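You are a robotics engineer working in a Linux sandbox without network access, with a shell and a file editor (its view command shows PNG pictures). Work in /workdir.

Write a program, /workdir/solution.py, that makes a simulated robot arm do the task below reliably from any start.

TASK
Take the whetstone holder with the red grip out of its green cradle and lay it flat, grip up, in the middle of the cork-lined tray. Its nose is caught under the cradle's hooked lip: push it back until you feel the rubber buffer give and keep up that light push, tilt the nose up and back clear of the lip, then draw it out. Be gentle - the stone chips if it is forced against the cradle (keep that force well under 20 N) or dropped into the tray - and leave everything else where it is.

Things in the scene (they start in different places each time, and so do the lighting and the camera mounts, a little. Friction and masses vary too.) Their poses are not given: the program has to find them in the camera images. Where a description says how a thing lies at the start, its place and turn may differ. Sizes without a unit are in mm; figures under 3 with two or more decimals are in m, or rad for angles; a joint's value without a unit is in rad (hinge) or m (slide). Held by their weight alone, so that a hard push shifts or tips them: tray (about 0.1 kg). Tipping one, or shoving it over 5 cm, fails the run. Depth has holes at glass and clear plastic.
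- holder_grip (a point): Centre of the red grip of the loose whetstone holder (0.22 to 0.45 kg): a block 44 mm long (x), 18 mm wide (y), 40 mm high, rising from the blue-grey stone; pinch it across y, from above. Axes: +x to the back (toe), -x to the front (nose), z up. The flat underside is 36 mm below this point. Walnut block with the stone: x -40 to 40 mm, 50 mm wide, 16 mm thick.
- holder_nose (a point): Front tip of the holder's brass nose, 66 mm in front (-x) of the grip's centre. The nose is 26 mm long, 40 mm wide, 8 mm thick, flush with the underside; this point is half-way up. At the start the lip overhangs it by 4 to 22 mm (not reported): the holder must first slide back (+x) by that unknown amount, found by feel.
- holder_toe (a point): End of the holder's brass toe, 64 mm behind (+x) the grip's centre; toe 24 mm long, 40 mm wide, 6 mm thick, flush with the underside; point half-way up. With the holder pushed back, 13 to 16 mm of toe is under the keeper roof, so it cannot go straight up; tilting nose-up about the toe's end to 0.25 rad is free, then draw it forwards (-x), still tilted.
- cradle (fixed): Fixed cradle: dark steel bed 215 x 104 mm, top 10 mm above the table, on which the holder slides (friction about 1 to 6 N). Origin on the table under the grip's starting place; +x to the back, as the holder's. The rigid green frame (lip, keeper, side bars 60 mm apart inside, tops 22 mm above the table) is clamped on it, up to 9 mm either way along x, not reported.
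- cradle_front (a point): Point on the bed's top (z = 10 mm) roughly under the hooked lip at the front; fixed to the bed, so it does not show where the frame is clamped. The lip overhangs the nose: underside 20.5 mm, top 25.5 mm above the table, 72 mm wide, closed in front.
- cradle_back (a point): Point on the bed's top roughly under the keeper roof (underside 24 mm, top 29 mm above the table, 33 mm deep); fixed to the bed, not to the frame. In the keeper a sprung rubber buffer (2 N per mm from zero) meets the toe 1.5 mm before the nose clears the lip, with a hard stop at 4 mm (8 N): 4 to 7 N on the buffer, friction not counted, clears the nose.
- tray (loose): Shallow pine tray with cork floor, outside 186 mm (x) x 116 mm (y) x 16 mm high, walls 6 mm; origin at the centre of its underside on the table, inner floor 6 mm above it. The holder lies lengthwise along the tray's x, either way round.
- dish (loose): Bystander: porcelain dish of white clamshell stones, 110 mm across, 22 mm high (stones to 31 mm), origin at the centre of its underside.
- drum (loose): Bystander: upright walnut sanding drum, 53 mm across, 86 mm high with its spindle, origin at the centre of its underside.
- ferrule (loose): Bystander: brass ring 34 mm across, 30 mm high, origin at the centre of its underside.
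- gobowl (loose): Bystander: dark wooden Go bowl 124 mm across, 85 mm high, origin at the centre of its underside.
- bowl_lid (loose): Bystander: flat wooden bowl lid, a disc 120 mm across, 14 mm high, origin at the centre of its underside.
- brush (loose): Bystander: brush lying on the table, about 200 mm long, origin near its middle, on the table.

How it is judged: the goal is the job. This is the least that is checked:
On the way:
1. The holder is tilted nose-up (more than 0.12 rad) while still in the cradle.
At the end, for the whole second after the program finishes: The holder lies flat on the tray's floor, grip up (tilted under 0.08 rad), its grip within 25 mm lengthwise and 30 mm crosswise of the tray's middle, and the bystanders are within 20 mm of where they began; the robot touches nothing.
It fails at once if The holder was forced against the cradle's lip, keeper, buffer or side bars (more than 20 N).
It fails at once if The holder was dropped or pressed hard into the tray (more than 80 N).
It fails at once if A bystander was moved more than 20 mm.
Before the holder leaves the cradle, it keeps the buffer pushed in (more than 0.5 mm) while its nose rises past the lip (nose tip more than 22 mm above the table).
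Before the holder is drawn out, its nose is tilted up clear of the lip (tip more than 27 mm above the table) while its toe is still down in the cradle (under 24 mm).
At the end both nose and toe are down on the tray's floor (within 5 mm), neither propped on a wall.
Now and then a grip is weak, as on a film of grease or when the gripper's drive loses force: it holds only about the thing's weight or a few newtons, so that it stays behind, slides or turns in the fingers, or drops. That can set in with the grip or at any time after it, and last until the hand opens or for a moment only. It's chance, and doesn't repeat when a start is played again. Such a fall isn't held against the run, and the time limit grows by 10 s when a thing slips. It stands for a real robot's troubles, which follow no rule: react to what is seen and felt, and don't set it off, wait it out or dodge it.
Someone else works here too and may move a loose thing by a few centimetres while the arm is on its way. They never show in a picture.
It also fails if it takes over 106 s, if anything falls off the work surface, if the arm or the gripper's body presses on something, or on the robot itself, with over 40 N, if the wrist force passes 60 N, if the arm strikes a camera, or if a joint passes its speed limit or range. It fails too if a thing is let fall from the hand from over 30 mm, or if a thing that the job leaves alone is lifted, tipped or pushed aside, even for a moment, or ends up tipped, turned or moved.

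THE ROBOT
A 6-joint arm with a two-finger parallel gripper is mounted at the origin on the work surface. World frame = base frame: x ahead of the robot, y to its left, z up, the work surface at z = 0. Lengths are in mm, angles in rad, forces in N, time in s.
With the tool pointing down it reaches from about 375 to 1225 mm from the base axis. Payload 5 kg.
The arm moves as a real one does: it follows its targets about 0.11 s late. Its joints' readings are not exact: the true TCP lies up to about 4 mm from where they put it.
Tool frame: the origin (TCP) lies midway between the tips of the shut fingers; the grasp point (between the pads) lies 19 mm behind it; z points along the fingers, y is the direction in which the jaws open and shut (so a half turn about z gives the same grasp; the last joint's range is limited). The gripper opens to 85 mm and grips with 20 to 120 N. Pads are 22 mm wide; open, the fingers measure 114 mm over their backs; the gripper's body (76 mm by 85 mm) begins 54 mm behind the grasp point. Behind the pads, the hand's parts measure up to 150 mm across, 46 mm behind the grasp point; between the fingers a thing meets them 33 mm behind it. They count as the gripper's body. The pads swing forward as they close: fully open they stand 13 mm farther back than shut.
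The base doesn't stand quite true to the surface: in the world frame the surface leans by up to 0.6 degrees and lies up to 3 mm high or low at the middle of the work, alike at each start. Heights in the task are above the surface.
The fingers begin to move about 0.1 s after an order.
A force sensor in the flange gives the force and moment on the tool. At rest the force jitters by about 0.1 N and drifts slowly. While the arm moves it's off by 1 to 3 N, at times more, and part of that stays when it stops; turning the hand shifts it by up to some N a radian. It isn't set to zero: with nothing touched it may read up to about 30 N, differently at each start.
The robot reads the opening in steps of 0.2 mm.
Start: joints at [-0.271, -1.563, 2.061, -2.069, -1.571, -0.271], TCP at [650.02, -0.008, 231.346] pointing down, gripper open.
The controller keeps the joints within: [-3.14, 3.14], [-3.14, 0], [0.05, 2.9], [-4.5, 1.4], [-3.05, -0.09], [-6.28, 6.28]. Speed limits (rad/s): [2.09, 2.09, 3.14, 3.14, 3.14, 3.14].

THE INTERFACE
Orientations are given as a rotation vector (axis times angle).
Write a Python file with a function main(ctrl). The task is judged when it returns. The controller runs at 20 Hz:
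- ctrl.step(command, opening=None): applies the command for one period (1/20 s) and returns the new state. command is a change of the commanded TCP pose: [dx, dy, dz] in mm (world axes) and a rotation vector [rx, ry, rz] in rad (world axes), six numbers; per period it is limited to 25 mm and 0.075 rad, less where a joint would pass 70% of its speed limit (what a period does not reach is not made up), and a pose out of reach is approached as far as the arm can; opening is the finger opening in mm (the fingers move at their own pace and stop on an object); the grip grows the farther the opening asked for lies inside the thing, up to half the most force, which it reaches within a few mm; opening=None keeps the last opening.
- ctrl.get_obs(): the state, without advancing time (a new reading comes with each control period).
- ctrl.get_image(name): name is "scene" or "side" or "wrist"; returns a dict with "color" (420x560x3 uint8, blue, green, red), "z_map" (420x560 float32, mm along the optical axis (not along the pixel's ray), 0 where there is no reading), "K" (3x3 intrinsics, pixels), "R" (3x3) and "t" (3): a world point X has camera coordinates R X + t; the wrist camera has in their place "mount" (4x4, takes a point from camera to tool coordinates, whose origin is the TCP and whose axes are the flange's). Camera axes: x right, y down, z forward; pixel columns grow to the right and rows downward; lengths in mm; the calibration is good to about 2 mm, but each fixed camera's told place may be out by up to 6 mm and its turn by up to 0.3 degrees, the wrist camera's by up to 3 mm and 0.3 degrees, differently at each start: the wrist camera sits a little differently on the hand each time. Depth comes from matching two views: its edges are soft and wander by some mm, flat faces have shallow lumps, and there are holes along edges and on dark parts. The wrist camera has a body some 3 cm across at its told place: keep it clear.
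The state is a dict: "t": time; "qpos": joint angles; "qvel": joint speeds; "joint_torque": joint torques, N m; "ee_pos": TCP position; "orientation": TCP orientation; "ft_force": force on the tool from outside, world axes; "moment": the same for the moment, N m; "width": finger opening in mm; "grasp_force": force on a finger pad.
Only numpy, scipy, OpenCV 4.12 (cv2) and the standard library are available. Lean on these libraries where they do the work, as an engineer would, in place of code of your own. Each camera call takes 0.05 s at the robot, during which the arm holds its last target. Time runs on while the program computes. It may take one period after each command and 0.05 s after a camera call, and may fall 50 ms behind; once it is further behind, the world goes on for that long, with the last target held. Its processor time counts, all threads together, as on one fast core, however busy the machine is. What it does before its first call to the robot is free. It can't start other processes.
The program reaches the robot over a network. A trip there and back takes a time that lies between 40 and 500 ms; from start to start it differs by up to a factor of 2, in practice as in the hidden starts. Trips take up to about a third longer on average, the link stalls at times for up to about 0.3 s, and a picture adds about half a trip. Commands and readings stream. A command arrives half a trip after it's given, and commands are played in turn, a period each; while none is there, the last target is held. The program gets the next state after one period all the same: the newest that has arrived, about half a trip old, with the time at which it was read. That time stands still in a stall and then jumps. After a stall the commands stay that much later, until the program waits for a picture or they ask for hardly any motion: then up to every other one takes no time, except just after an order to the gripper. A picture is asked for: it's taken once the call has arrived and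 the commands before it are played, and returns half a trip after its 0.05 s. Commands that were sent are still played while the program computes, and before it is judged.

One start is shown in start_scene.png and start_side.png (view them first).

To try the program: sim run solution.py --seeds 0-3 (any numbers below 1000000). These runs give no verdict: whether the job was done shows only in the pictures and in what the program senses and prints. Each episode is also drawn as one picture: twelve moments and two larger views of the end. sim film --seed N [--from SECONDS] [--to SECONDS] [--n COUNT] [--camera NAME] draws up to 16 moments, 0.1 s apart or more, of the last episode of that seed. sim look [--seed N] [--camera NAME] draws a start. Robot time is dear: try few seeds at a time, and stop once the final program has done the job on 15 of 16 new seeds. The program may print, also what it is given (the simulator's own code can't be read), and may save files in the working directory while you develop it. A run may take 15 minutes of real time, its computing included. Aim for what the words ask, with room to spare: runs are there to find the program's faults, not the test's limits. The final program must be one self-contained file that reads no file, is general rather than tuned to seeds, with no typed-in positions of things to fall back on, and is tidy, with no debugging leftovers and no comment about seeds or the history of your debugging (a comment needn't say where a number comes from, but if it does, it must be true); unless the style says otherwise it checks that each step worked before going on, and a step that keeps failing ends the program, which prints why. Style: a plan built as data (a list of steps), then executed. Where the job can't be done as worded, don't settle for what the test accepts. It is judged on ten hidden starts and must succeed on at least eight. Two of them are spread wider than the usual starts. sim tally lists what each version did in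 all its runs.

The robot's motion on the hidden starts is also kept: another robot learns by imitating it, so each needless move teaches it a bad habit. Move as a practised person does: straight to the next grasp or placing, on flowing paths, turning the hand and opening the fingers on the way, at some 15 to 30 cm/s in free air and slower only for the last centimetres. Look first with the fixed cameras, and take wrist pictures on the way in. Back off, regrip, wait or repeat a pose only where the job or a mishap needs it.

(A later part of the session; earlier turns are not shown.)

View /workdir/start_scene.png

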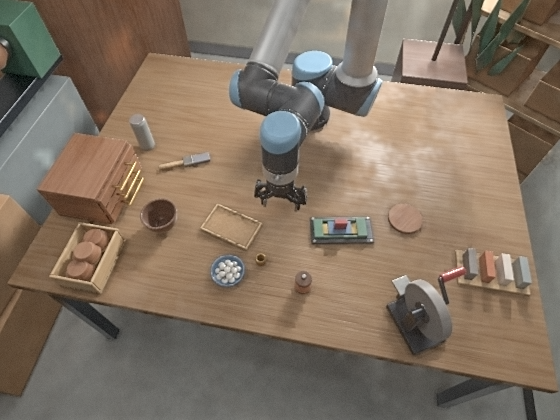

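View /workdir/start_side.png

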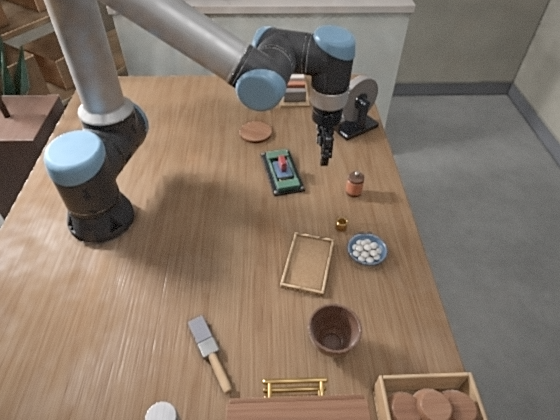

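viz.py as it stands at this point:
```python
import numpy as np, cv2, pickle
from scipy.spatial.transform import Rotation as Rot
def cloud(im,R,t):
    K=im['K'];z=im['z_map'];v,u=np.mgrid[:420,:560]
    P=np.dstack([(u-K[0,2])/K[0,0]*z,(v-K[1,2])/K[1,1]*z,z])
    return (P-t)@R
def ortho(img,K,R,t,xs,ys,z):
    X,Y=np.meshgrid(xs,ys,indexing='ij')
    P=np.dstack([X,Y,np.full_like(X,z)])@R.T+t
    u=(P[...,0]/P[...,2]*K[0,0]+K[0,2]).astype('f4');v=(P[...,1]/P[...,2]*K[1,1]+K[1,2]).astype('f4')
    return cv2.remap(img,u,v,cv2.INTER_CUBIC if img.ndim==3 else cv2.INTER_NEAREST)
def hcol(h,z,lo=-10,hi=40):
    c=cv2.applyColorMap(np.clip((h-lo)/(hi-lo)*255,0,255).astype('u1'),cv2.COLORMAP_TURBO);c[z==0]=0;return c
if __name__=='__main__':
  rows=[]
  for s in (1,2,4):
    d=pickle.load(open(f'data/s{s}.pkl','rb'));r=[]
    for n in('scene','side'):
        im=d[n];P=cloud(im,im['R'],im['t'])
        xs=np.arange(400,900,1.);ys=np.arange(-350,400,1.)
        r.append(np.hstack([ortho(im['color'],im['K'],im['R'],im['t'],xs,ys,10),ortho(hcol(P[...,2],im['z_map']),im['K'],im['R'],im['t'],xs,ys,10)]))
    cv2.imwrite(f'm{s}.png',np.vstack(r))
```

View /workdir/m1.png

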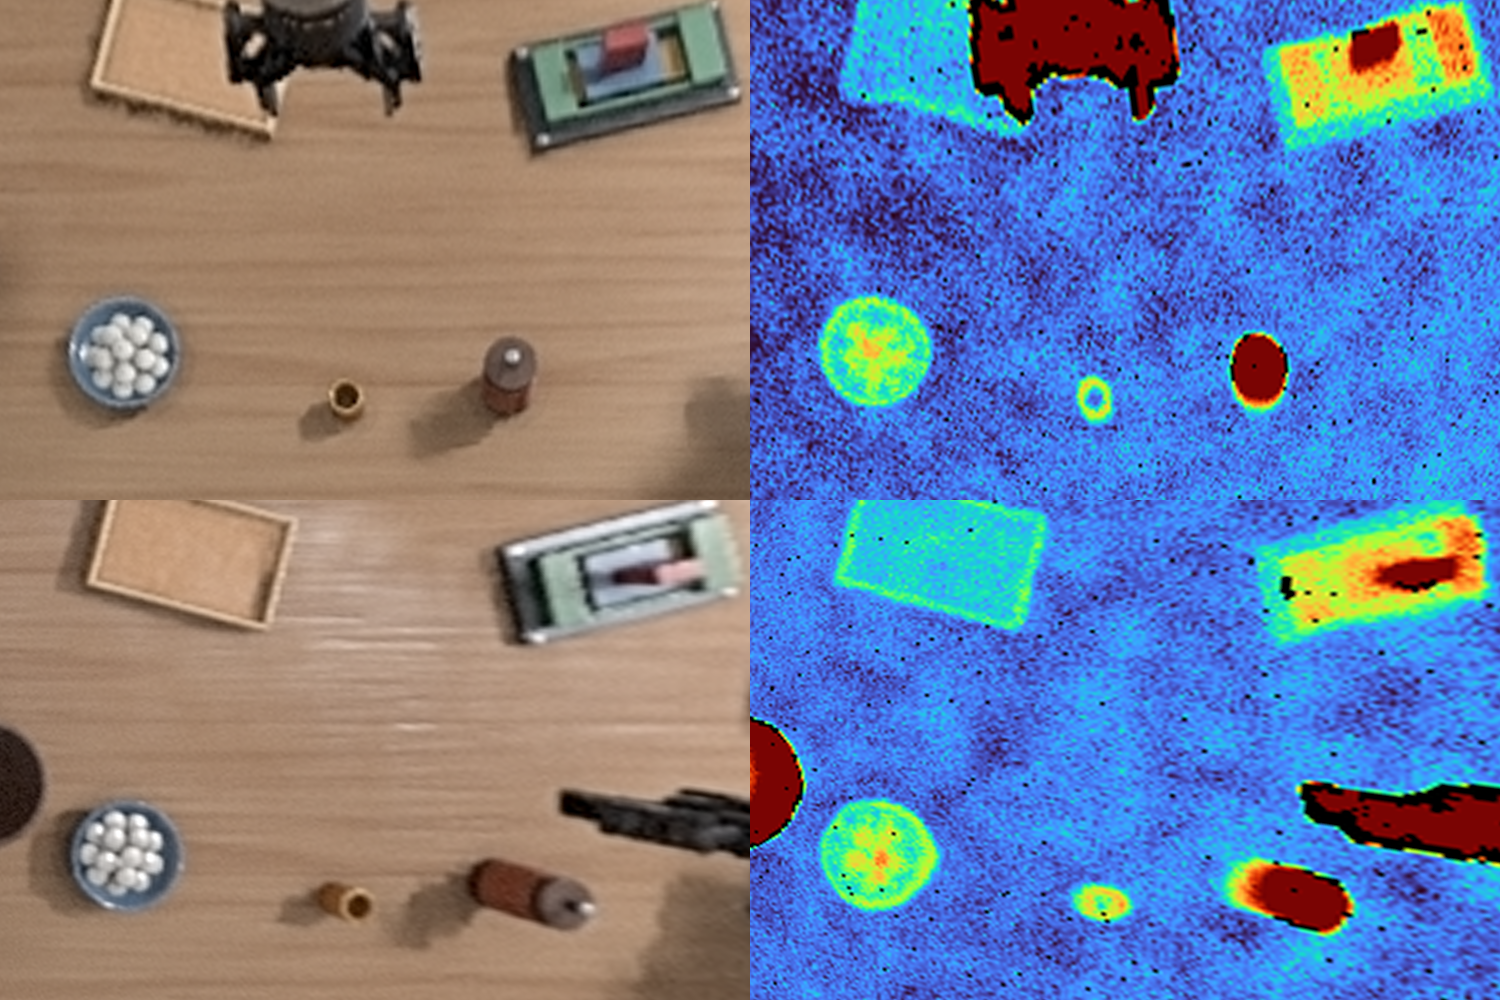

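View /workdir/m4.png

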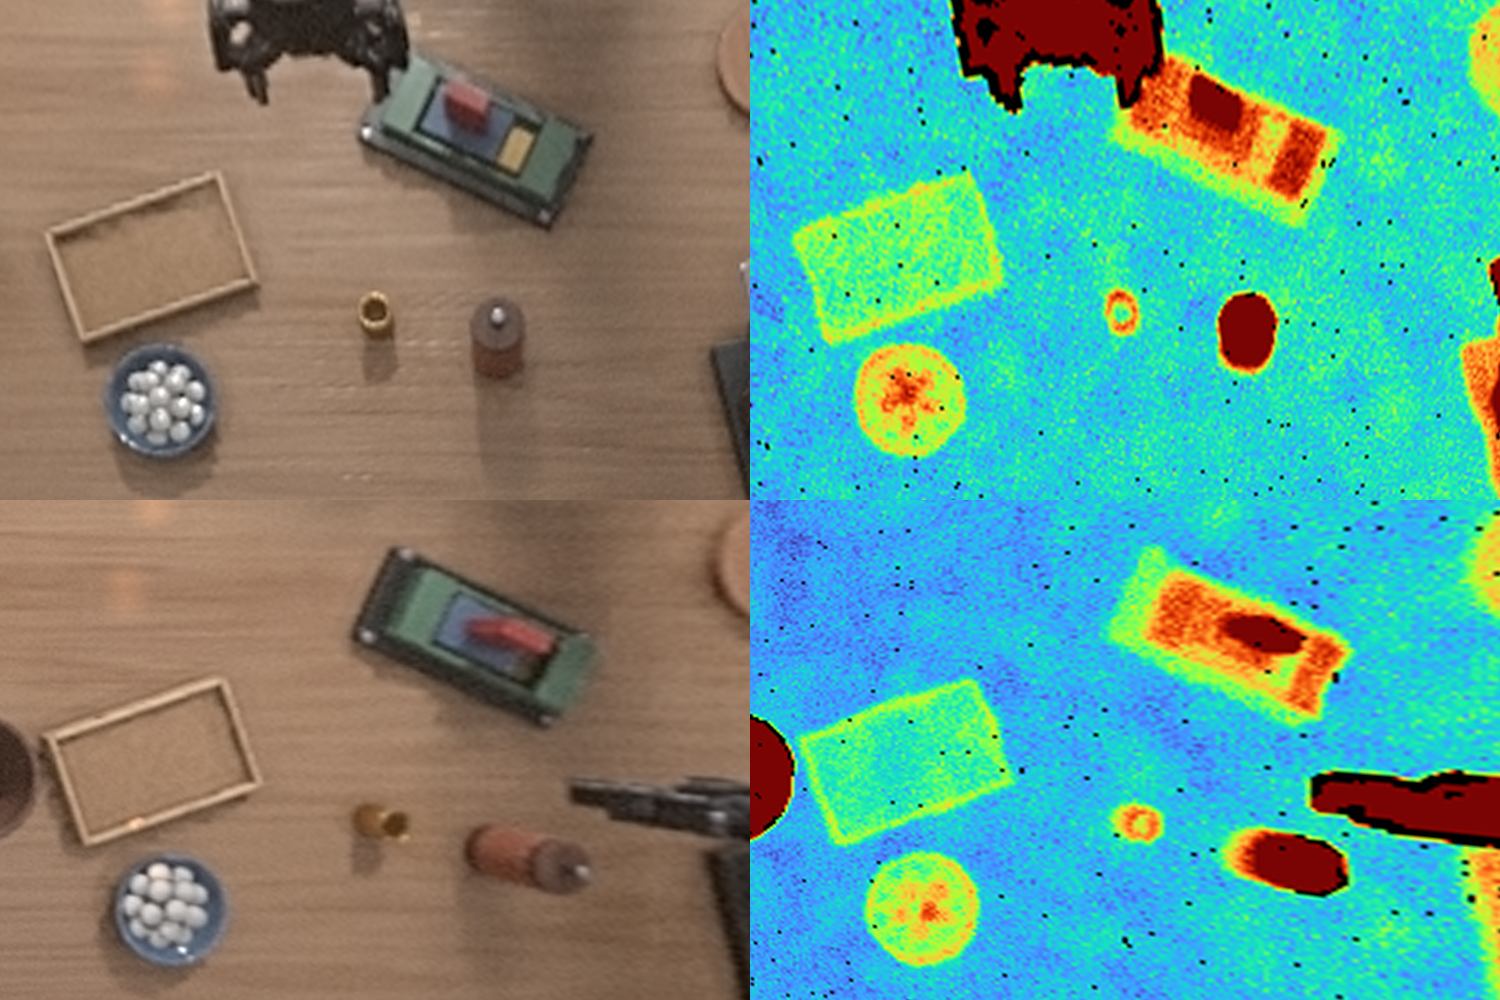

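```bash
cd /workdir; cat > cap2.py <<'E'
import numpy as np, pickle, cv2
from scipy.spatial.transform import Rotation as Rot
def cloud(im,R,t):
    K=im['K'];z=im['z_map'];v,u=np.mgrid[:420,:560]
    P=np.dstack([(u-K[0,2])/K[0,0]*z,(v-K[1,2])/K[1,1]*z,z])
    return (P-t)@R
def main(ctrl):
    o=ctrl.get_obs(); d={'obs':o}; log=[]; name=int(abs(o["ft_force"][0])*1e4)
    for n in ('scene','side'): d[n]=ctrl.get_image(n)
    im=d['scene'];P=cloud(im,im['R'],im['t']);b,g,r=[im['color'][...,i].astype(float) for i in range(3)]
    ok=(P[...,2]>10)&(P[...,2]<80)&(P[...,0]>350)&(P[...,0]<850)&(P[...,1]>0)&(P[...,1]<400)
    G=P[ok&(g>r*1.1)&(g>b*1.05)][:,:2];c=np.median(G,0);G=G[np.linalg.norm(G-c,axis=1)<130]
    (cx,cy),(w,h),a=cv2.minAreaRect(G.astype('f4'));a=np.radians(a+(90 if h>w else 0))%np.pi
    Rd=P[ok&(r>1.6*g)&(b>.85*g)&(np.linalg.norm(P[...,:2]-c,axis=2)<60)];gp=np.median(Rd,0);print(gp,a)
    S={'p':o['ee_pos'].copy(),'R':Rot.from_rotvec(o['orientation'])}
    def st(p,R,op=None):
        ob=ctrl.step(np.r_[p-S['p'],(R*S['R'].inv()).as_rotvec()],op);S['p']=p;S['R']=R;log.append((p,R.as_rotvec(),ob));return ob
    def mv(p,R,T,op=None):
        p0,R0=S['p'],S['R'];rv=(R*R0.inv()).as_rotvec();n=int(T*20)
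        for i in range(1,n+1):
            s=i/n;s=s**3*(10-15*s+6*s*s);st(p0+(p-p0)*s,Rot.from_rotvec(rv*s)*R0,op)
    def hold(n,op=None):
        for i in range(n): st(S['p'],S['R'],op)
    def pic(k):
        im=ctrl.get_image('wrist');im['obs']=ctrl.get_obs();d[k]=im;return im
    Rt=lambda a:Rot.from_euler('z',a+np.pi)*Rot.from_euler('x',np.pi)
    mv(np.r_[gp[:2],130],Rt(a),2.2,60);hold(4);im=pic('w1')
    ob=im['obs'];M=im['mount'];Rw=Rot.from_rotvec(ob['orientation']).as_matrix();Rc=Rw@M[:3,:3];tc=Rw@M[:3,3]+ob['ee_pos']
    P=cloud(im,Rc.T,-Rc.T@tc);b,g,r=[im['color'][...,i].astype(float) for i in range(3)]
    m=(r>1.3*g)&(b>.85*g)&(np.linalg.norm(P[...,:2]-gp[:2],axis=2)<40)&(P[...,2]>55)&(P[...,2]<80)
    top=np.median(P[m][:,2]);(cx,cy),(w,h),a2=cv2.minAreaRect(P[m][:,:2].astype('f4'));print(cx,cy,w,h,a2,top)
    G=P[(P[...,2]>10)&(P[...,2]<40)&(g>r*1.1)&(g>b*1.05)][:,:2]
    _,(w,h),a=cv2.minAreaRect(G.astype('f4'));a=np.radians(a+(90 if h>w else 0))%np.pi;print(w,h,a)
    mv(np.r_[cx,cy,85],Rt(a),.7,45);hold(3);pic('w2')
    mv(np.r_[cx,cy,top-32],Rt(a),.8,45);hold(5);d['i0']=len(log);hold(20,5);pic('w3')
    u=np.array([np.cos(a),np.sin(a),0]);d['u']=u
    f0=np.mean([l[2]['ft_force'] for l in log[-4:]],0)
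    for i in range(10): st(S['p']+[0,0,.12],S['R'])
    hold(8)
    for i in range(170):
        ob=st(S['p']+u*.15,S['R'])
        if (f0-ob['ft_force'])@u>8: break
    hold(10);pic('w4')
    d['log']=log
    pickle.dump(d,open(f'/workdir/data/b_{name}.pkl','wb'))
    for p,rv,ob in log[d['i0']-20::2]: print('%.2f cmd %.2f %.2f  pos %.2f %.2f  F %.2f %.2f %.2f  My %.3f w %.1f g %.1f'%(ob['t'],p@u,p[2],ob['ee_pos']@u,ob['ee_pos'][2],(ob['ft_force']-f0)@u,(ob['ft_force']-f0)@np.cross([0,0,1],u),(ob['ft_force']-f0)[2],ob['moment']@np.cross([0,0,1],u),ob['width'],ob['grasp_force']))
E
sim run cap2.py --seeds 1; ls data pics
```

```text
seed 1: ran (16.0 s)
  peaks (forces smoothed over 0.04 s; joint_speed as a share of its limit): {'wrist_N': 16.83, 'joint_speed': 0.48}
  printed:
    [477.91371671 269.50511592  55.45093923] 1.808373681913287
    474.16937255859375 267.2924499511719 18.617496490478516 47.6503791809082 13.797386169433594 69.61866211684409
    80.218017578125 189.3613739013672 1.8160410724944362
    4.53 cmd 144.17 84.24  pos 144.17 85.00  F 0.07 -0.30 -2.62  My -0.025 w 45.1 g 0.0
    4.63 cmd 144.17 80.10  pos 144.17 85.00  F 0.11 -0.46 -2.65  My -0.027 w 45.1 g 0.0
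    4.72 cmd 144.17 71.96  pos 144.17 84.92  F -0.01 -0.37 -2.36  My -0.032 w 45.1 g 0.0
    4.84 cmd 144.17 61.31  pos 144.17 83.52  F -0.13 -0.81 -2.10  My -0.013 w 45.1 g 0.0
    4.94 cmd 144.17 50.66  pos 144.18 80.51  F -0.43 -0.91 -1.44  My -0.023 w 45.1 g 0.0
    5.04 cmd 144.17 42.52  pos 144.18 73.36  F 0.55 -0.30 -1.53  My -0.025 w 45.1 g 0.0
    5.13 cmd 144.17 38.38  pos 144.17 64.30  F -0.13 -1.37 -1.81  My -0.024 w 45.1 g 0.0
    5.22 cmd 144.17 37.62  pos 144.17 54.61  F 0.70 -1.08 -2.44  My -0.033 w 45.1 g 0.0
    5.32 cmd 144.17 37.62  pos 144.16 46.25  F 0.10 -0.34 -2.17  My -0.021 w 45.1 g 0.0
    5.44 cmd 144.17 37.62  pos 144.16 39.49  F -0.44 -0.52 -2.63  My -0.026 w 45.1 g 0.0
    5.54 cmd 144.17 37.62  pos 144.16 37.85  F -0.08 -1.05 -2.22  My -0.026 w 45.1 g 0.0
    5.59 cmd 144.17 37.62  pos 144.16 37.67  F 0.02 -0.62 -2.40  My -0.026 w 45.1 g 0.0
    5.72 cmd 144.17 37.62  pos 144.17 37.61  F -0.03 -0.30 -2.17  My -0.026 w 45.1 g 0.0
    5.83 cmd 144.17 37.62  pos 144.17 37.61  F -0.35 -0.39 -2.20  My -0.032 w 36.6 g 0.0
    5.93 cmd 144.17 37.62  pos 144.17 37.62  F -0.16 -0.39 -2.35  My -0.030 w 20.4 g 0.0
    6.02 cmd 144.17 37.62  pos 144.16 37.77  F 0.02 -0.02 0.35  My -0.073 w 17.1 g 59.8
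    6.13 cmd 144.17 37.62  pos 144.16 37.77  F -0.07 -0.18 0.06  My -0.048 w 17.1 g 59.8
    6.22 cmd 144.17 37.62  pos 144.16 37.77  F -0.06 -0.17 0.06  My -0.054 w 17.1 g 59.8
    6.33 cmd 144.17 37.62  pos 144.16 37.77  F 0.16 0.07 0.02  My -0.057 w 17.1 g 59.8
    6.44 cmd 144.17 37.62  pos 144.16 37.77  F -0.07 -0.04 -0.02  My -0.058 w 17.1 g 59.8
    6.91 cmd 144.17 37.74  pos 144.16 37.77  F -0.16 0.02 0.17  My -0.061 w 17.1 g 59.8
    7.01 cmd 144.17 37.98  pos 144.16 37.77  F -0.28 -0.01 0.09  My -0.058 w 17.1 g 59.8
    7.11 cmd 144.17 38.22  pos 144.16 37.78  F 0.15 -0.85 -1.32  My -0.067 w 17.1 g 59.7
    7.20 cmd 144.17 38.46  pos 144.17 37.82  F -0.22 -0.38 -3.45  My -0.046 w 17.1 g 59.2
    7.30 cmd 144.17 38.70  pos 144.18 37.87  F -0.28 0.06 -5.67  My -0.036 w 17.1 g 58.9
    7.41 cmd 144.17 38.82  pos 144.18 38.01  F -0.39 0.03 -5.35  My -0.037 w 17.1 g 58.9
    7.51 cmd 144.17 38.82  pos 144.19 38.23  F -0.18 0.23 -5.41  My -0.036 w 17.1 g 58.9
    7.56 cmd 144.17 38.82  pos 144.19 38.35  F -0.18 0.06 -5.59  My -0.042 w 17.1 g 58.9
    7.70 cmd 144.17 38.82  pos 144.19 38.60  F -0.28 -0.34 -5.64  My -0.043 w 17.1 g 58.9
    7.81 cmd 144.32 38.82  pos 144.19 38.62  F -0.10 -0.47 -5.68  My -0.035 w 17.1 g 58.9
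    7.90 cmd 144.62 38.82  pos 144.18 38.63  F -0.15 -0.34 -5.57  My -0.035 w 17.1 g 58.9
    8.00 cmd 144.92 38.82  pos 144.19 38.62  F -0.08 -0.36 -5.44  My -0.030 w 17.1 g 58.9
    8.09 cmd 145.22 38.82  pos 144.34 38.62  F -0.20 -0.27 -5.31  My -0.027 w 17.1 g 58.9
    8.18 cmd 145.52 38.82  pos 144.52 38.62  F 0.01 -0.54 -5.31  My -0.026 w 17.1 g 58.9
    8.29 cmd 145.82 38.82  pos 144.85 38.62  F 0.01 -0.20 -5.28  My -0.035 w 17.1 g 58.9
    8.38 cmd 146.12 38.82  pos 145.10 38.62  F -0.26 -0.19 -5.26  My -0.032 w 17.1 g 58.9
    8.50 cmd 146.42 38.82  pos 145.47 38.63  F -0.23 -0.56 -5.52  My -0.039 w 17.1 g 58.9
    8.61 cmd 146.72 38.82  pos 145.80 38.62  F 0.03 -0.33 -5.58  My -0.033 w 17.1 g 58.9
    8.71 cmd 147.02 38.82  pos 146.10 38.62  F -0.37 -0.25 -5.69  My -0.027 w 17.1 g 58.9
    8.79 cmd 147.32 38.82  pos 146.35 38.62  F 0.11 -0.50 -5.70  My -0.041 w 17.1 g 58.9
    8.90 cmd 147.62 38.82  pos 146.67 38.62  F -0.14 -0.25 -5.44  My -0.036 w 17.1 g 58.9
    9.00 cmd 147.92 38.82  pos 146.98 38.62  F -0.19 -0.30 -5.71  My -0.040 w 17.1 g 58.9
    9.10 cmd 148.22 38.82  pos 147.27 38.62  F -0.38 -0.34 -5.87  My -0.039 w 17.1 g 58.9
    9.21 cmd 148.52 38.82  pos 147.60 38.63  F -0.51 -0.36 -5.44  My -0.035 w 17.1 g 58.9
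    9.29 cmd 148.82 38.82  pos 147.85 38.62  F 0.22 -0.47 -5.73  My -0.043 w 17.1 g 58.9
    9.41 cmd 149.12 38.82  pos 148.20 38.63  F -0.05 -0.48 -5.74  My -0.046 w 17.1 g 58.9
    9.51 cmd 149.42 38.82  pos 148.50 38.62  F -0.44 -0.51 -5.78  My -0.033 w 17.1 g 58.9
    9.60 cmd 149.72 38.82  pos 148.77 38.62  F -0.15 -0.75 -5.61  My -0.037 w 17.1 g 58.9
    9.71 cmd 150.02 38.82  pos 149.10 38.62  F -0.12 -0.83 -5.50  My -0.031 w 17.1 g 58.9
    9.81 cmd 150.32 38.82  pos 149.40 38.63  F -0.36 -0.39 -5.37  My -0.029 w 17.1 g 58.9
    9.88 cmd 150.62 38.82  pos 149.60 38.62  F -0.17 -0.32 -5.62  My -0.041 w 17.1 g 58.9
    9.98 cmd 150.92 38.82  pos 149.92 38.62  F -0.22 -0.26 -6.00  My -0.037 w 17.1 g 58.9
    10.06 cmd 151.22 38.82  pos 150.15 38.62  F -0.36 -0.41 -5.81  My -0.047 w 17.1 g 58.9
    10.20 cmd 151.52 38.82  pos 150.57 38.62  F -0.67 -0.86 -5.57  My -0.034 w 17.1 g 58.9
    10.31 cmd 151.82 38.82  pos 150.90 38.62  F -0.64 -0.72 -6.00  My -0.035 w 17.1 g 58.9
    10.41 cmd 152.12 38.82  pos 151.20 38.62  F -0.65 -0.69 -5.72  My -0.041 w 17.1 g 58.9
    10.51 cmd 152.42 38.82  pos 151.50 38.62  F -0.51 -1.13 -5.61  My -0.044 w 17.1 g 58.9
    10.58 cmd 152.72 38.82  pos 151.72 38.62  F -0.39 -0.96 -5.86  My -0.035 w 17.1 g 58.9
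    10.70 cmd 153.02 38.82  pos 152.07 38.62  F -0.51 -0.84 -5.82  My -0.044 w 17.1 g 58.9
    10.78 cmd 153.32 38.82  pos 152.30 38.62  F -0.59 -0.79 -5.94  My -0.033 w 17.1 g 58.9
    10.90 cmd 153.62 38.82  pos 152.67 38.62  F -0.56 -1.24 -5.69  My -0.047 w 17.1 g 58.9
    11.00 cmd 153.92 38.82  pos 152.97 38.62  F -0.72 -1.04 -6.03  My -0.043 w 17.1 g 58.9
    11.09 cmd 154.22 38.82  pos 153.24 38.62  F -0.52 -0.97 -6.04  My -0.046 w 17.1 g 58.9
    11.20 cmd 154.52 38.82  pos 153.55 38.63  F -0.57 -1.05 -6.01  My -0.036 w 17.1 g 58.9
    11.28 cmd 154.82 38.82  pos 153.88 38.62  F -0.83 -0.89 -6.07  My -0.048 w 17.1 g 58.9
    11.38 cmd 155.12 38.82  pos 154.22 38.62  F -0.70 -1.20 -5.96  My -0.039 w 17.1 g 58.9
    11.50 cmd 155.42 38.82  pos 154.57 38.62  F -0.85 -0.98 -6.04  My -0.043 w 17.1 g 58.9
    11.61 cmd 155.72 38.82  pos 154.90 38.62  F -0.64 -0.75 -6.08  My -0.046 w 17.1 g 58.9
    11.71 cmd 156.02 38.82  pos 155.19 38.62  F -0.94 -0.84 -6.26  My -0.041 w 17.1 g 58.9
    11.81 cmd 156.32 38.82  pos 155.47 38.62  F -0.74 -0.58 -6.44  My -0.044 w 17.1 g 58.9
    11.86 cmd 156.62 38.82  pos 155.62 38.62  F -0.92 -0.56 -6.09  My -0.046 w 17.1 g 58.9
    12.00 cmd 156.92 38.82  pos 156.04 38.62  F -1.36 -0.83 -6.36  My -0.040 w 17.1 g 58.9
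    12.08 cmd 157.22 38.82  pos 156.29 38.62  F -1.20 -0.82 -6.23  My -0.037 w 17.1 g 58.9
    12.20 cmd 157.52 38.82  pos 156.61 38.62  F -0.88 -0.83 -6.22  My -0.009 w 17.1 g 58.9
    12.28 cmd 157.82 38.82  pos 156.83 38.62  F -1.30 -0.62 -5.81  My 0.104 w 17.1 g 58.9
    12.41 cmd 158.12 38.82  pos 157.17 38.63  F -1.96 -0.22 -5.30  My 0.269 w 17.1 g 59.0
    12.47 cmd 158.42 38.82  pos 157.34 38.63  F -2.12 -0.23 -5.04  My 0.369 w 17.1 g 59.0
    12.61 cmd 158.72 38.82  pos 157.70 38.63  F -2.38 -0.14 -4.66  My 0.559 w 17.1 g 59.0
    12.71 cmd 159.02 38.82  pos 157.97 38.64  F -3.00 0.02 -4.15  My 0.704 w 17.1 g 59.0
    12.80 cmd 159.32 38.82  pos 158.22 38.64  F -3.30 0.20 -4.42  My 0.839 w 17.1 g 59.1
    12.86 cmd 159.62 38.82  pos 158.38 38.64  F -3.53 0.33 -4.35  My 0.917 w 17.1 g 59.1
    13.01 cmd 159.92 38.82  pos 158.79 38.65  F -4.84 0.42 -4.06  My 1.138 w 17.1 g 59.1
    13.11 cmd 160.22 38.82  pos 159.06 38.65  F -4.84 0.36 -3.92  My 1.280 w 17.1 g 59.2
    13.21 cmd 160.52 38.82  pos 159.33 38.66  F -5.57 0.68 -3.40  My 1.423 w 17.1 g 59.2
    13.28 cmd 160.82 38.82  pos 159.54 38.66  F -5.67 0.32 -3.60  My 1.533 w 17.1 g 59.2
    13.41 cmd 161.12 38.82  pos 159.88 38.67  F -6.73 0.70 -3.47  My 1.715 w 17.1 g 59.2
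    13.48 cmd 161.42 38.82  pos 160.09 38.67  F -6.93 0.62 -3.11  My 1.815 w 17.1 g 59.3
    13.61 cmd 161.72 38.82  pos 160.43 38.68  F -7.60 0.51 -3.11  My 2.006 w 17.1 g 59.3
    13.71 cmd 162.02 38.82  pos 160.70 38.68  F -7.90 0.74 -3.05  My 2.142 w 17.1 g 59.3
    13.78 cmd 162.17 38.82  pos 160.88 38.68  F -8.14 0.52 -3.20  My 2.230 w 17.1 g 59.3
    13.91 cmd 162.17 38.82  pos 161.12 38.71  F -12.29 1.41 -1.71  My 3.407 w 17.1 g 59.6
    14.01 cmd 162.17 38.82  pos 161.26 38.73  F -15.34 2.00 -0.61  My 4.307 w 17.1 g 59.7
    14.06 cmd 162.17 38.82  pos 161.29 38.74  F -16.04 2.20 -0.31  My 4.544 w 17.1 g 59.8
    14.21 cmd 162.17 38.82  pos 161.31 38.75  F -16.39 2.46 0.07  My 4.653 w 17.1 g 59.8
seed 1 drawn, picture: /workdir/pics/film_5_1.png
1 run
data:
b_17627.pkl
s1.pkl
s2.pkl
s3.pkl
s4.pkl

pics:
film_5_1.png
look_1.png
look_2.png
look_3.png
look_4.png
look_5.png
look_6.png
look_7.png
```

```bash
cd /workdir; cat > v2.py <<'E'
from viz import *
import sys
def wpose(im):
    ob=im['obs'];M=im['mount'];Rw=Rot.from_rotvec(ob['orientation']).as_matrix();Rc=Rw@M[:3,:3];tc=Rw@M[:3,3]+ob['ee_pos'];return Rc.T,-Rc.T@tc
if __name__=='__main__':
  d=pickle.load(open(sys.argv[1],'rb'));rows=[]
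  for k in('w1','w2','w4'):
    im=d[k];P=cloud(im,*wpose(im));rows.append(np.vstack([im['color'],hcol(P[...,2],im['z_map'],0,80)]))
  cv2.imwrite('m.png',np.hstack(rows))
E
python3 v2.py data/b_17627.pkl
```

View /workdir/m.png

View /workdir/pics/film_5_1.png

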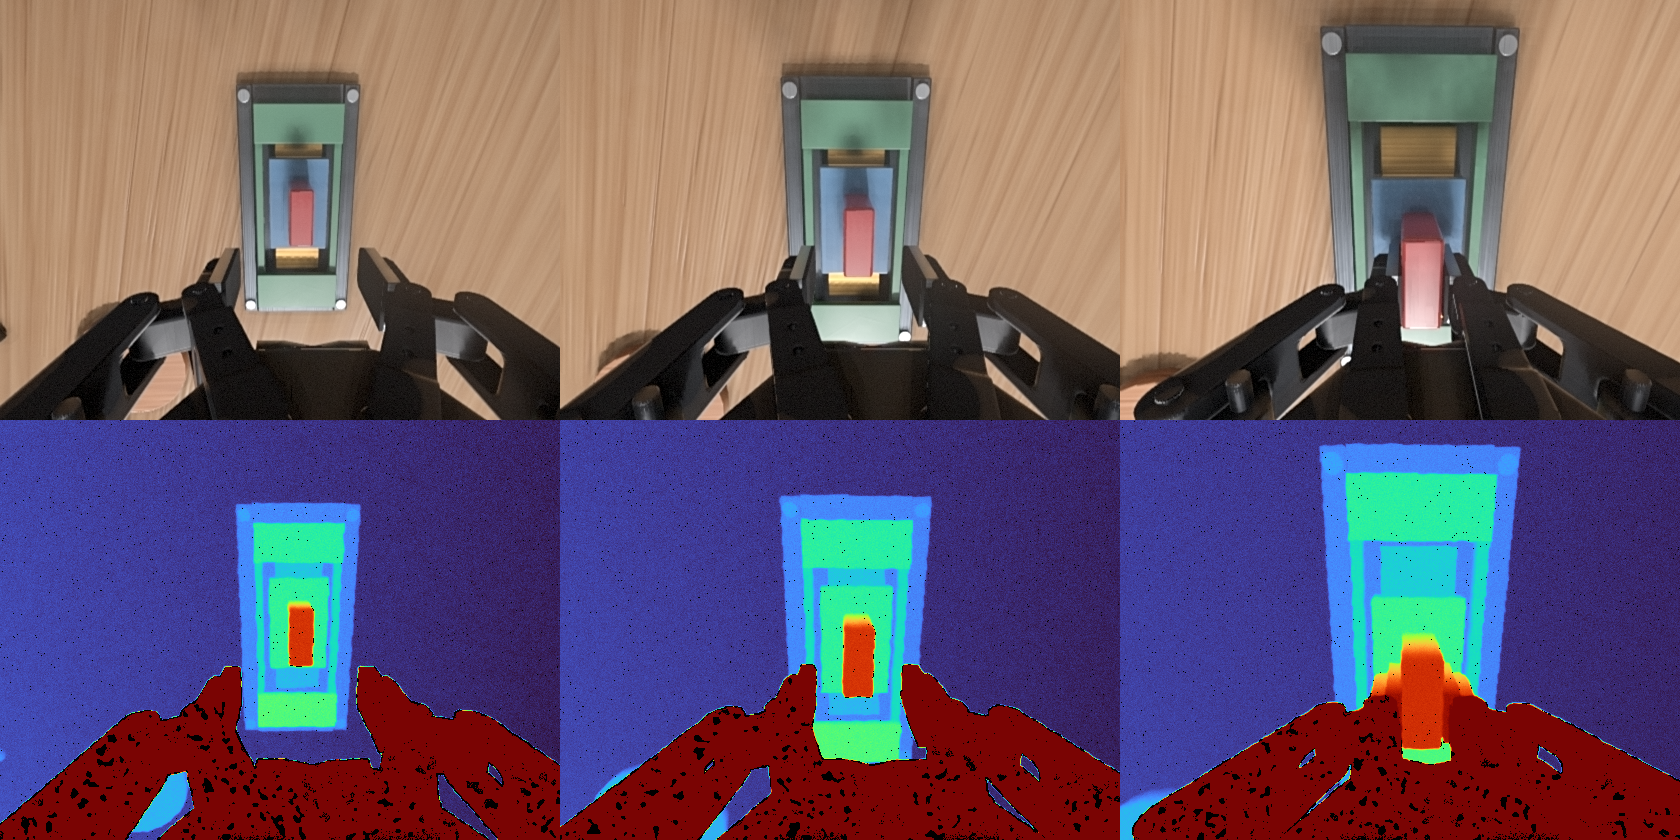

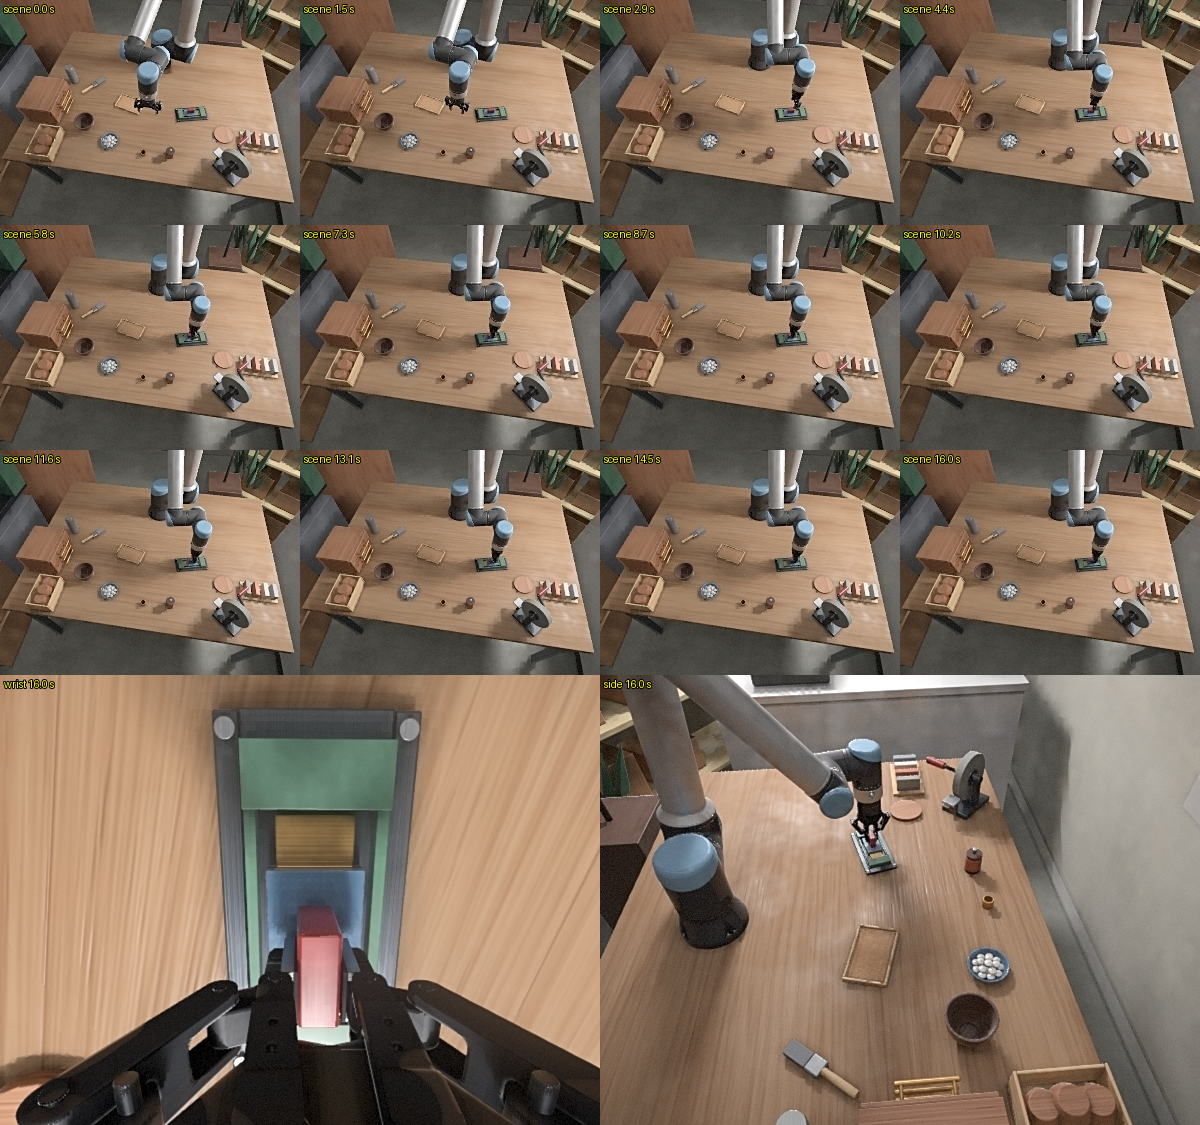

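```bash
cd /workdir; cat > v3.py <<'E'
from v2 import *
np.set_printoptions(precision=1,suppress=True,linewidth=200)
d=pickle.load(open('data/b_17627.pkl','rb'));u=d['u'];v=np.cross([0,0,1],u);out=[]
c=d['w3']['obs']['ee_pos']*[1,1,0]
for k in('w1','w2','w3','w4'):
    im=d[k];W=cloud(im,*wpose(im));ok=im['z_map']>0;P=(W[ok]-c)@np.c_[u,v,[0,0,1]]
    T=P[P[:,2]<8];A=np.c_[T[:,:2],np.ones(len(T))];pl=np.linalg.lstsq(A,T[:,2],rcond=None)[0];print(k,'plane',pl*[1000,1000,1],np.std(T[:,2]-A@pl))
    P[:,2]-=P[:,:2]@pl[:2]+pl[2];P=P[P[:,2]<72]
    S=P[(abs(P[:,1])<17)]
    print([(x,round(float(np.median(S[abs(S[:,0]-x)<.6,2])),1)) for x in range(-125,125) if (abs(S[:,0]-x)<.6).sum()>3] if k in('w1','w4') else '')
    if k=='w1':
      for xs in(-70,-30,85):
        S=P[abs(P[:,0]-xs)<6];print(xs,[(x,round(float(np.median(S[abs(S[:,1]-x)<.6,2])),1)) for x in range(-56,57) if (abs(S[:,1]-x)<.6).sum()>2])
    M=im['mount'];Q=cloud(im,M[:3,:3].T,-M[:3,:3].T@M[:3,3])[ok];col=im['color'][ok]
    r=[]
    for a,b in((1,2),(1,0)):
        I=np.full((400,480,3),255,'u1');s=(Q[:,2]<5)&(Q[:,2]>-90)
        i=(Q[s,b]*4+(360 if b==2 else 200)).astype(int).clip(0,399);j=(Q[s,a]*4+240).astype(int).clip(0,479);I[i,j]=col[s];I[:,240]=(0,0,255);r.append(I)
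    out.append(np.vstack(r))
cv2.imwrite('m.png',np.hstack(out[:3]))
E
python3 v3.py
```

View /workdir/m.png

```text
w1 plane [ 1.5 -8.7  3.7] 0.7222212614349959
[(-125, -0.2), (-124, -0.2), (-123, 0.1), (-122, -0.4), (-121, -0.4), (-120, 0.0), (-119, -0.1), (-118, -0.0), (-117, -0.0), (-116, 0.0), (-115, -0.4), (-114, -0.0), (-113, 0.2), (-112, -0.2), (-111, -0.2), (-110, 0.1), (-109, 0.3), (-108, -0.1), (-107, -0.3), (-106, -0.1), (-105, -0.1), (-104, -0.1), (-103, 1.8), (-102, 7.6), (-101, 9.1), (-100, 10.2), (-99, 10.5), (-98, 10.0), (-97, 10.2), (-96, 10.4), (-95, 10.2), (-94, 9.9), (-93, 10.3), (-92, 10.4), (-91, 9.9), (-90, 10.3), (-89, 10.3), (-88, 10.1), (-87, 10.1), (-86, 12.9), (-85, 21.9), (-84, 24.8), (-83, 25.9), (-82, 25.6), (-81, 25.7), (-80, 25.9), (-79, 25.6), (-78, 25.6), (-77, 25.8), (-76, 25.6), (-75, 25.7), (-74, 25.6), (-73, 25.7), (-72, 25.8), (-71, 25.8), (-70, 25.7), (-69, 25.7), (-68, 25.8), (-67, 25.5), (-66, 25.7), (-65, 25.7), (-64, 25.5), (-63, 25.7), (-62, 25.7), (-61, 25.7), (-60, 25.7), (-59, 25.8), (-58, 25.8), (-57, 25.8), (-56, 25.8), (-55, 25.6), (-54, 24.7), (-53, 19.1), (-52, 18.1), (-51, 18.2), (-50, 18.0), (-49, 18.2), (-48, 18.2), (-47, 18.3), (-46, 18.2), (-45, 18.0), (-44, 17.9), (-43, 18.6), (-42, 19.8), (-41, 25.2), (-40, 25.9), (-39, 26.2), (-38, 26.0), (-37, 26.1), (-36, 26.1), (-35, 25.9), (-34, 25.9), (-33, 26.1), (-32, 26.0), (-31, 26.0), (-30, 25.9), (-29, 26.1), (-28, 26.3), (-27, 26.0), (-26, 25.9), (-25, 26.0), (-24, 33.2), (-23, 47.8), (-22, 56.1), (-21, 64.4), (-20, 62.9), (-19, 65.0), (-18, 65.0), (-17, 65.2), (-16, 65.1), (-15, 65.1), (-14, 65.5), (-13, 65.5), (-12, 64.5), (-11, 65.6), (-10, 65.3), (-9, 64.5), (-8, 65.6), (-7, 65.2), (-6, 65.0), (-5, 65.8), (-4, 65.4), (-3, 64.9), (-2, 65.6), (-1, 65.8), (0, 65.3), (1, 65.2), (2, 65.3), (3, 65.1), (4, 65.7), (5, 65.7), (6, 65.6), (7, 65.0), (8, 65.0), (9, 65.4), (10, 65.2), (11, 64.8), (12, 64.8), (13, 65.4), (14, 65.0), (15, 65.8), (16, 65.9), (17, 65.8),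 (18, 58.0), (19, 26.6), (20, 26.5), (21, 28.5), (22, 26.6), (23, 26.5), (24, 26.7), (25, 26.1), (26, 26.3), (27, 26.1), (28, 26.6), (29, 26.1), (30, 26.0), (31, 26.4), (32, 26.6), (33, 27.1), (34, 27.2), (35, 26.1), (36, 26.1), (37, 26.0), (38, 25.1), (39, 22.4), (40, 21.0), (41, 19.7), (42, 17.6), (43, 16.7), (44, 16.3), (45, 16.2), (46, 16.2), (47, 16.2), (48, 16.2), (49, 16.1), (50, 16.1), (51, 16.2), (52, 16.1), (53, 16.1), (54, 16.2), (55, 16.0), (56, 16.0), (57, 16.2), (58, 16.3), (59, 16.1), (60, 15.9), (61, 15.9), (62, 15.5), (63, 26.6), (64, 27.7), (65, 28.2), (66, 28.6), (67, 21.7), (68, 12.6), (69, 28.7), (70, 29.3), (71, 29.2), (72, 29.2), (73, 29.3), (74, 29.2), (75, 29.2), (76, 29.2), (77, 29.2), (78, 29.2), (79, 29.3), (80, 29.2), (81, 29.1), (82, 28.9), (83, 28.8), (84, 28.9), (85, 28.9), (86, 28.9), (87, 28.9), (88, 28.9), (89, 28.9), (90, 29.2), (91, 29.3), (92, 29.2), (93, 29.2), (94, 29.0), (95, 28.6), (96, 27.9), (97, 26.8), (98, 25.4), (100, 22.9), (101, 21.6), (106, 15.5), (107, 13.3), (108, 12.7), (109, 11.6), (110, 10.9), (111, 10.2), (112, 9.7), (113, 9.2), (114, 8.9), (115, 7.5), (116, 6.0), (117, 5.3), (120, 1.9), (121, 0.9), (122, 0.2), (123, 0.1), (124, 0.1)]
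-70 [(-56, -0.2), (-55, 0.4), (-54, 1.6), (-53, 4.5), (-52, 7.9), (-51, 9.4), (-50, 10.2), (-49, 9.9), (-48, 9.8), (-47, 10.0), (-46, 10.3), (-45, 10.2), (-44, 10.3), (-43, 10.1), (-42, 10.2), (-41, 9.7), (-40, 9.6), (-39, 10.2), (-38, 13.3), (-37, 23.4), (-36, 24.1), (-35, 25.8), (-34, 25.7), (-33, 25.4), (-32, 25.4), (-31, 25.9), (-30, 25.7), (-29, 25.4), (-28, 25.6), (-27, 26.0), (-26, 26.0), (-25, 25.3), (-24, 25.6), (-23, 25.9), (-22, 25.6), (-21, 25.5), (-20, 25.8), (-19, 25.8), (-18, 25.8), (-17, 25.7), (-16, 25.7), (-15, 26.0), (-14, 25.8), (-13, 25.9), (-12, 25.5), (-11, 25.6), (-10, 25.7), (-9, 25.7), (-8, 25.4), (-7, 25.6), (-6, 25.6), (-5, 25.3), (-4, 26.0), (-3, 25.9), (-2, 25.8), (-1, 25.8), (0, 25.7), (1, 25.7), (2, 25.6), (3, 25.9), (4, 25.9), (5, 25.8), (6, 25.5), (7, 25.8), (8, 25.7), (9, 25.6), (10, 25.4), (11, 26.1), (12, 25.7), (13, 25.6), (14, 25.4), (15, 26.1), (16, 26.1), (17, 25.7), (18, 25.6), (19, 25.5), (20, 25.8), (21, 25.5), (22, 25.7), (23, 25.6), (24, 26.1), (25, 26.0), (26, 25.4), (27, 25.9), (28, 26.0), (29, 25.9), (30, 25.5), (31, 25.9), (32, 25.7), (33, 25.5), (34, 25.0), (35, 24.3), (36, 23.0), (37, 16.4), (38, 12.7), (39, 10.6), (40, 10.6), (41, 10.3), (42, 10.0), (43, 10.0), (44, 10.1), (45, 10.2), (46, 10.2), (47, 10.1), (48, 10.2), (49, 10.0), (50, 9.4), (51, 8.0), (52, 5.3), (53, 2.9), (54, 1.0), (55, 0.1), (56, -0.2)]
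-30 [(-56, 0.1), (-55, 1.1), (-54, 2.1), (-53, 6.9), (-52, 9.1), (-51, 10.0), (-50, 10.0), (-49, 9.7), (-48, 10.1), (-47, 10.0), (-46, 9.8), (-45, 10.2), (-44, 10.0), (-43, 9.9), (-42, 10.4), (-41, 9.7), (-40, 9.8), (-39, 9.4), (-38, 11.7), (-37, 18.0), (-36, 21.2), (-35, 21.9), (-34, 22.1), (-33, 22.2), (-32, 21.3), (-31, 13.4), (-30, 10.0), (-29, 10.3), (-28, 10.6), (-27, 12.4), (-26, 15.7), (-25, 24.1), (-24, 26.1), (-23, 26.1), (-22, 25.9), (-21, 26.2), (-20, 25.6), (-19, 26.1), (-18, 26.1), (-17, 26.2), (-16, 26.0), (-15, 26.2), (-14, 26.3), (-13, 26.1), (-12, 25.9), (-11, 25.9), (-10, 26.1), (-9, 26.4), (-8, 26.1), (-7, 26.3), (-6, 26.1), (-5, 26.1), (-4, 25.7), (-3, 25.9), (-2, 25.8), (-1, 26.1), (0, 25.9), (1, 26.5), (2, 26.2), (3, 25.9), (4, 26.2), (5, 25.8), (6, 26.1), (7, 26.0), (8, 26.0), (9, 26.0), (10, 26.2), (11, 26.2), (12, 26.1), (13, 26.1), (14, 25.9), (15, 26.0), (16, 25.9), (17, 25.8), (18, 26.0), (19, 26.0), (20, 26.2), (21, 26.1), (22, 26.0), (23, 26.0), (24, 24.8), (25, 23.3), (26, 18.7), (27, 13.1), (28, 11.2), (29, 17.1), (30, 22.0), (31, 22.4), (32, 22.3), (33, 22.2), (34, 21.8), (35, 18.7), (36, 18.6), (37, 13.0), (38, 10.7), (39, 10.7), (40, 10.5), (41, 10.3), (42, 10.2), (43, 10.5), (44, 10.0), (45, 10.1), (46, 10.1), (47, 10.3), (48, 10.3), (49, 10.3), (50, 8.5), (51, 7.2), (52, 4.3), (53, 1.3), (54, 0.4), (55, 0.1), (56, 0.0)]
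85 [(-56, 3.5), (-55, 2.0), (-53, 8.0), (-52, 9.8), (-51, 10.4), (-50, 9.9), (-49, 10.8), (-48, 10.1), (-47, 10.2), (-46, 10.1), (-45, 9.7), (-44, 10.1), (-43, 9.8), (-42, 10.4), (-41, 10.1), (-40, 15.2), (-39, 16.5), (-38, 26.8), (-37, 29.2), (-36, 29.2), (-35, 29.1), (-34, 29.2), (-33, 29.2), (-32, 29.0), (-31, 28.9), (-30, 29.4), (-29, 29.4), (-28, 29.2), (-27, 29.3), (-26, 29.0), (-25, 29.0), (-24, 29.2), (-23, 29.3), (-22, 28.8), (-21, 28.8), (-20, 28.9), (-19, 29.2), (-18, 28.8), (-17, 29.0), (-16, 28.9), (-15, 29.3), (-14, 29.1), (-13, 28.8), (-12, 28.9), (-11, 29.0), (-10, 29.0), (-9, 28.8), (-8, 29.5), (-7, 28.8), (-6, 28.8), (-5, 28.8), (-4, 28.8), (-3, 29.1), (-2, 28.6), (-1, 29.2), (0, 29.0), (1, 29.1), (2, 29.0), (3, 29.2), (4, 29.1), (5, 29.2), (6, 29.1), (7, 29.2), (8, 29.1), (9, 29.2), (10, 29.0), (11, 29.3), (12, 29.3), (13, 28.9), (14, 28.9), (15, 28.7), (16, 28.4), (17, 28.3), (18, 29.0), (19, 28.9), (20, 28.9), (21, 28.9), (22, 28.8), (23, 29.3), (24, 29.0), (25, 28.9), (26, 29.2), (27, 29.3), (28, 29.1), (29, 28.8), (30, 28.8), (31, 28.8), (32, 28.9), (33, 28.7), (34, 27.4), (36, 21.2), (37, 19.3), (39, 12.1), (40, 10.1), (41, 10.0), (42, 10.1), (43, 10.1), (44, 10.4), (45, 10.3), (46, 9.8), (47, 10.0), (48, 10.1), (49, 8.7), (50, 7.9), (51, 5.4), (52, 1.1), (53, 0.4), (54, 0.3), (55, 0.1), (56, 0.5)]
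w2 plane [ 1.5 -8.9  3.6] 0.6978964746206712

w3 plane [ 1.5 -8.5  3.5] 0.67233495509231

w4 plane [ 1.8 -8.7  3.5] 0.6754597776499438
[(-116, -0.3), (-115, 0.0), (-114, 0.2), (-113, 0.2), (-112, 0.1), (-111, 0.0), (-110, -0.1), (-109, -0.1), (-108, 0.0), (-107, -0.0), (-106, 0.1), (-105, 0.3), (-104, 0.9), (-103, 4.3), (-102, 7.3), (-101, 8.9), (-100, 10.0), (-99, 10.1), (-98, 10.1), (-97, 10.0), (-96, 10.2), (-95, 10.2), (-94, 9.9), (-93, 9.9), (-92, 10.0), (-91, 10.1), (-90, 10.1), (-89, 10.3), (-88, 10.8), (-87, 13.9), (-86, 18.4), (-85, 22.8), (-84, 24.6), (-83, 25.5), (-82, 25.6), (-81, 25.7), (-80, 25.6), (-79, 25.6), (-78, 25.7), (-77, 25.7), (-76, 25.5), (-75, 25.6), (-74, 25.8), (-73, 25.9), (-72, 25.6), (-71, 25.7), (-70, 25.7), (-69, 25.8), (-68, 25.8), (-67, 25.5), (-66, 25.6), (-65, 25.8), (-64, 25.6), (-63, 25.8), (-62, 25.8), (-61, 25.7), (-60, 25.6), (-59, 25.6), (-58, 25.6), (-57, 25.6), (-56, 25.6), (-55, 25.7), (-54, 24.7), (-53, 11.4), (-52, 10.3), (-51, 14.7), (-50, 19.5), (-49, 19.5), (-48, 19.6), (-47, 19.6), (-46, 19.6), (-45, 19.6), (-44, 19.5), (-43, 19.6), (-42, 19.4), (-41, 19.4), (-40, 19.4), (-39, 19.5), (-38, 19.5), (-37, 19.5), (-36, 19.5), (-35, 19.5), (-34, 19.5), (-33, 19.4), (-32, 19.3), (-31, 19.4), (-30, 19.5), (-29, 19.4), (-28, 19.4), (-27, 19.3), (-26, 19.3), (-25, 21.2), (-24, 26.7), (-23, 27.2), (-22, 27.2), (-21, 27.4), (-20, 27.4), (-19, 27.2), (-18, 27.2), (-17, 27.1), (-16, 27.1), (-15, 27.2), (-14, 27.4), (-13, 27.2), (-12, 27.2), (-11, 27.1), (-10, 27.1), (-9, 27.2), (-8, 27.1), (-7, 46.9), (-6, 52.7), (-5, 65.7), (-4, 66.3), (-3, 66.4), (-2, 66.4), (-1, 66.8), (0, 66.8), (1, 66.7), (2, 66.7), (3, 66.6), (4, 66.6), (5, 66.6), (6, 64.0), (7, 63.8), (8, 66.6), (9, 66.6), (10, 66.2), (11, 66.8), (12, 67.1), (13, 67.2), (14, 67.0), (15, 67.1), (16, 67.0), (17, 67.1), (18, 67.1), (19, 67.1), (20, 66.9), (21, 67.0), (22, 66.9), (23, 66.9), (24, 66.9), (25, 67.0), (26, 67.0), (27, 66.9), (28, 67.0), (29, 66.9), (30, 67.0), (31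, 67.0), (32, 67.0), (33, 66.9), (34, 66.9), (35, 66.8), (36, 66.0), (37, 65.0), (38, 63.9), (39, 62.9), (40, 61.9), (41, 59.4), (43, 60.0), (44, 57.3), (45, 55.3), (46, 54.4), (47, 57.5), (48, 51.3), (49, 60.9), (50, 49.1), (51, 47.9), (52, 47.3), (55, 42.2), (56, 40.9), (57, 35.7), (58, 34.7), (59, 48.5), (60, 36.5), (61, 35.5), (62, 34.2), (63, 32.1), (64, 31.9), (65, 30.1), (66, 29.5), (67, 29.0), (68, 29.0), (69, 29.0), (70, 29.1), (71, 29.2), (72, 29.1), (73, 29.2), (74, 29.2), (75, 29.0)]
```

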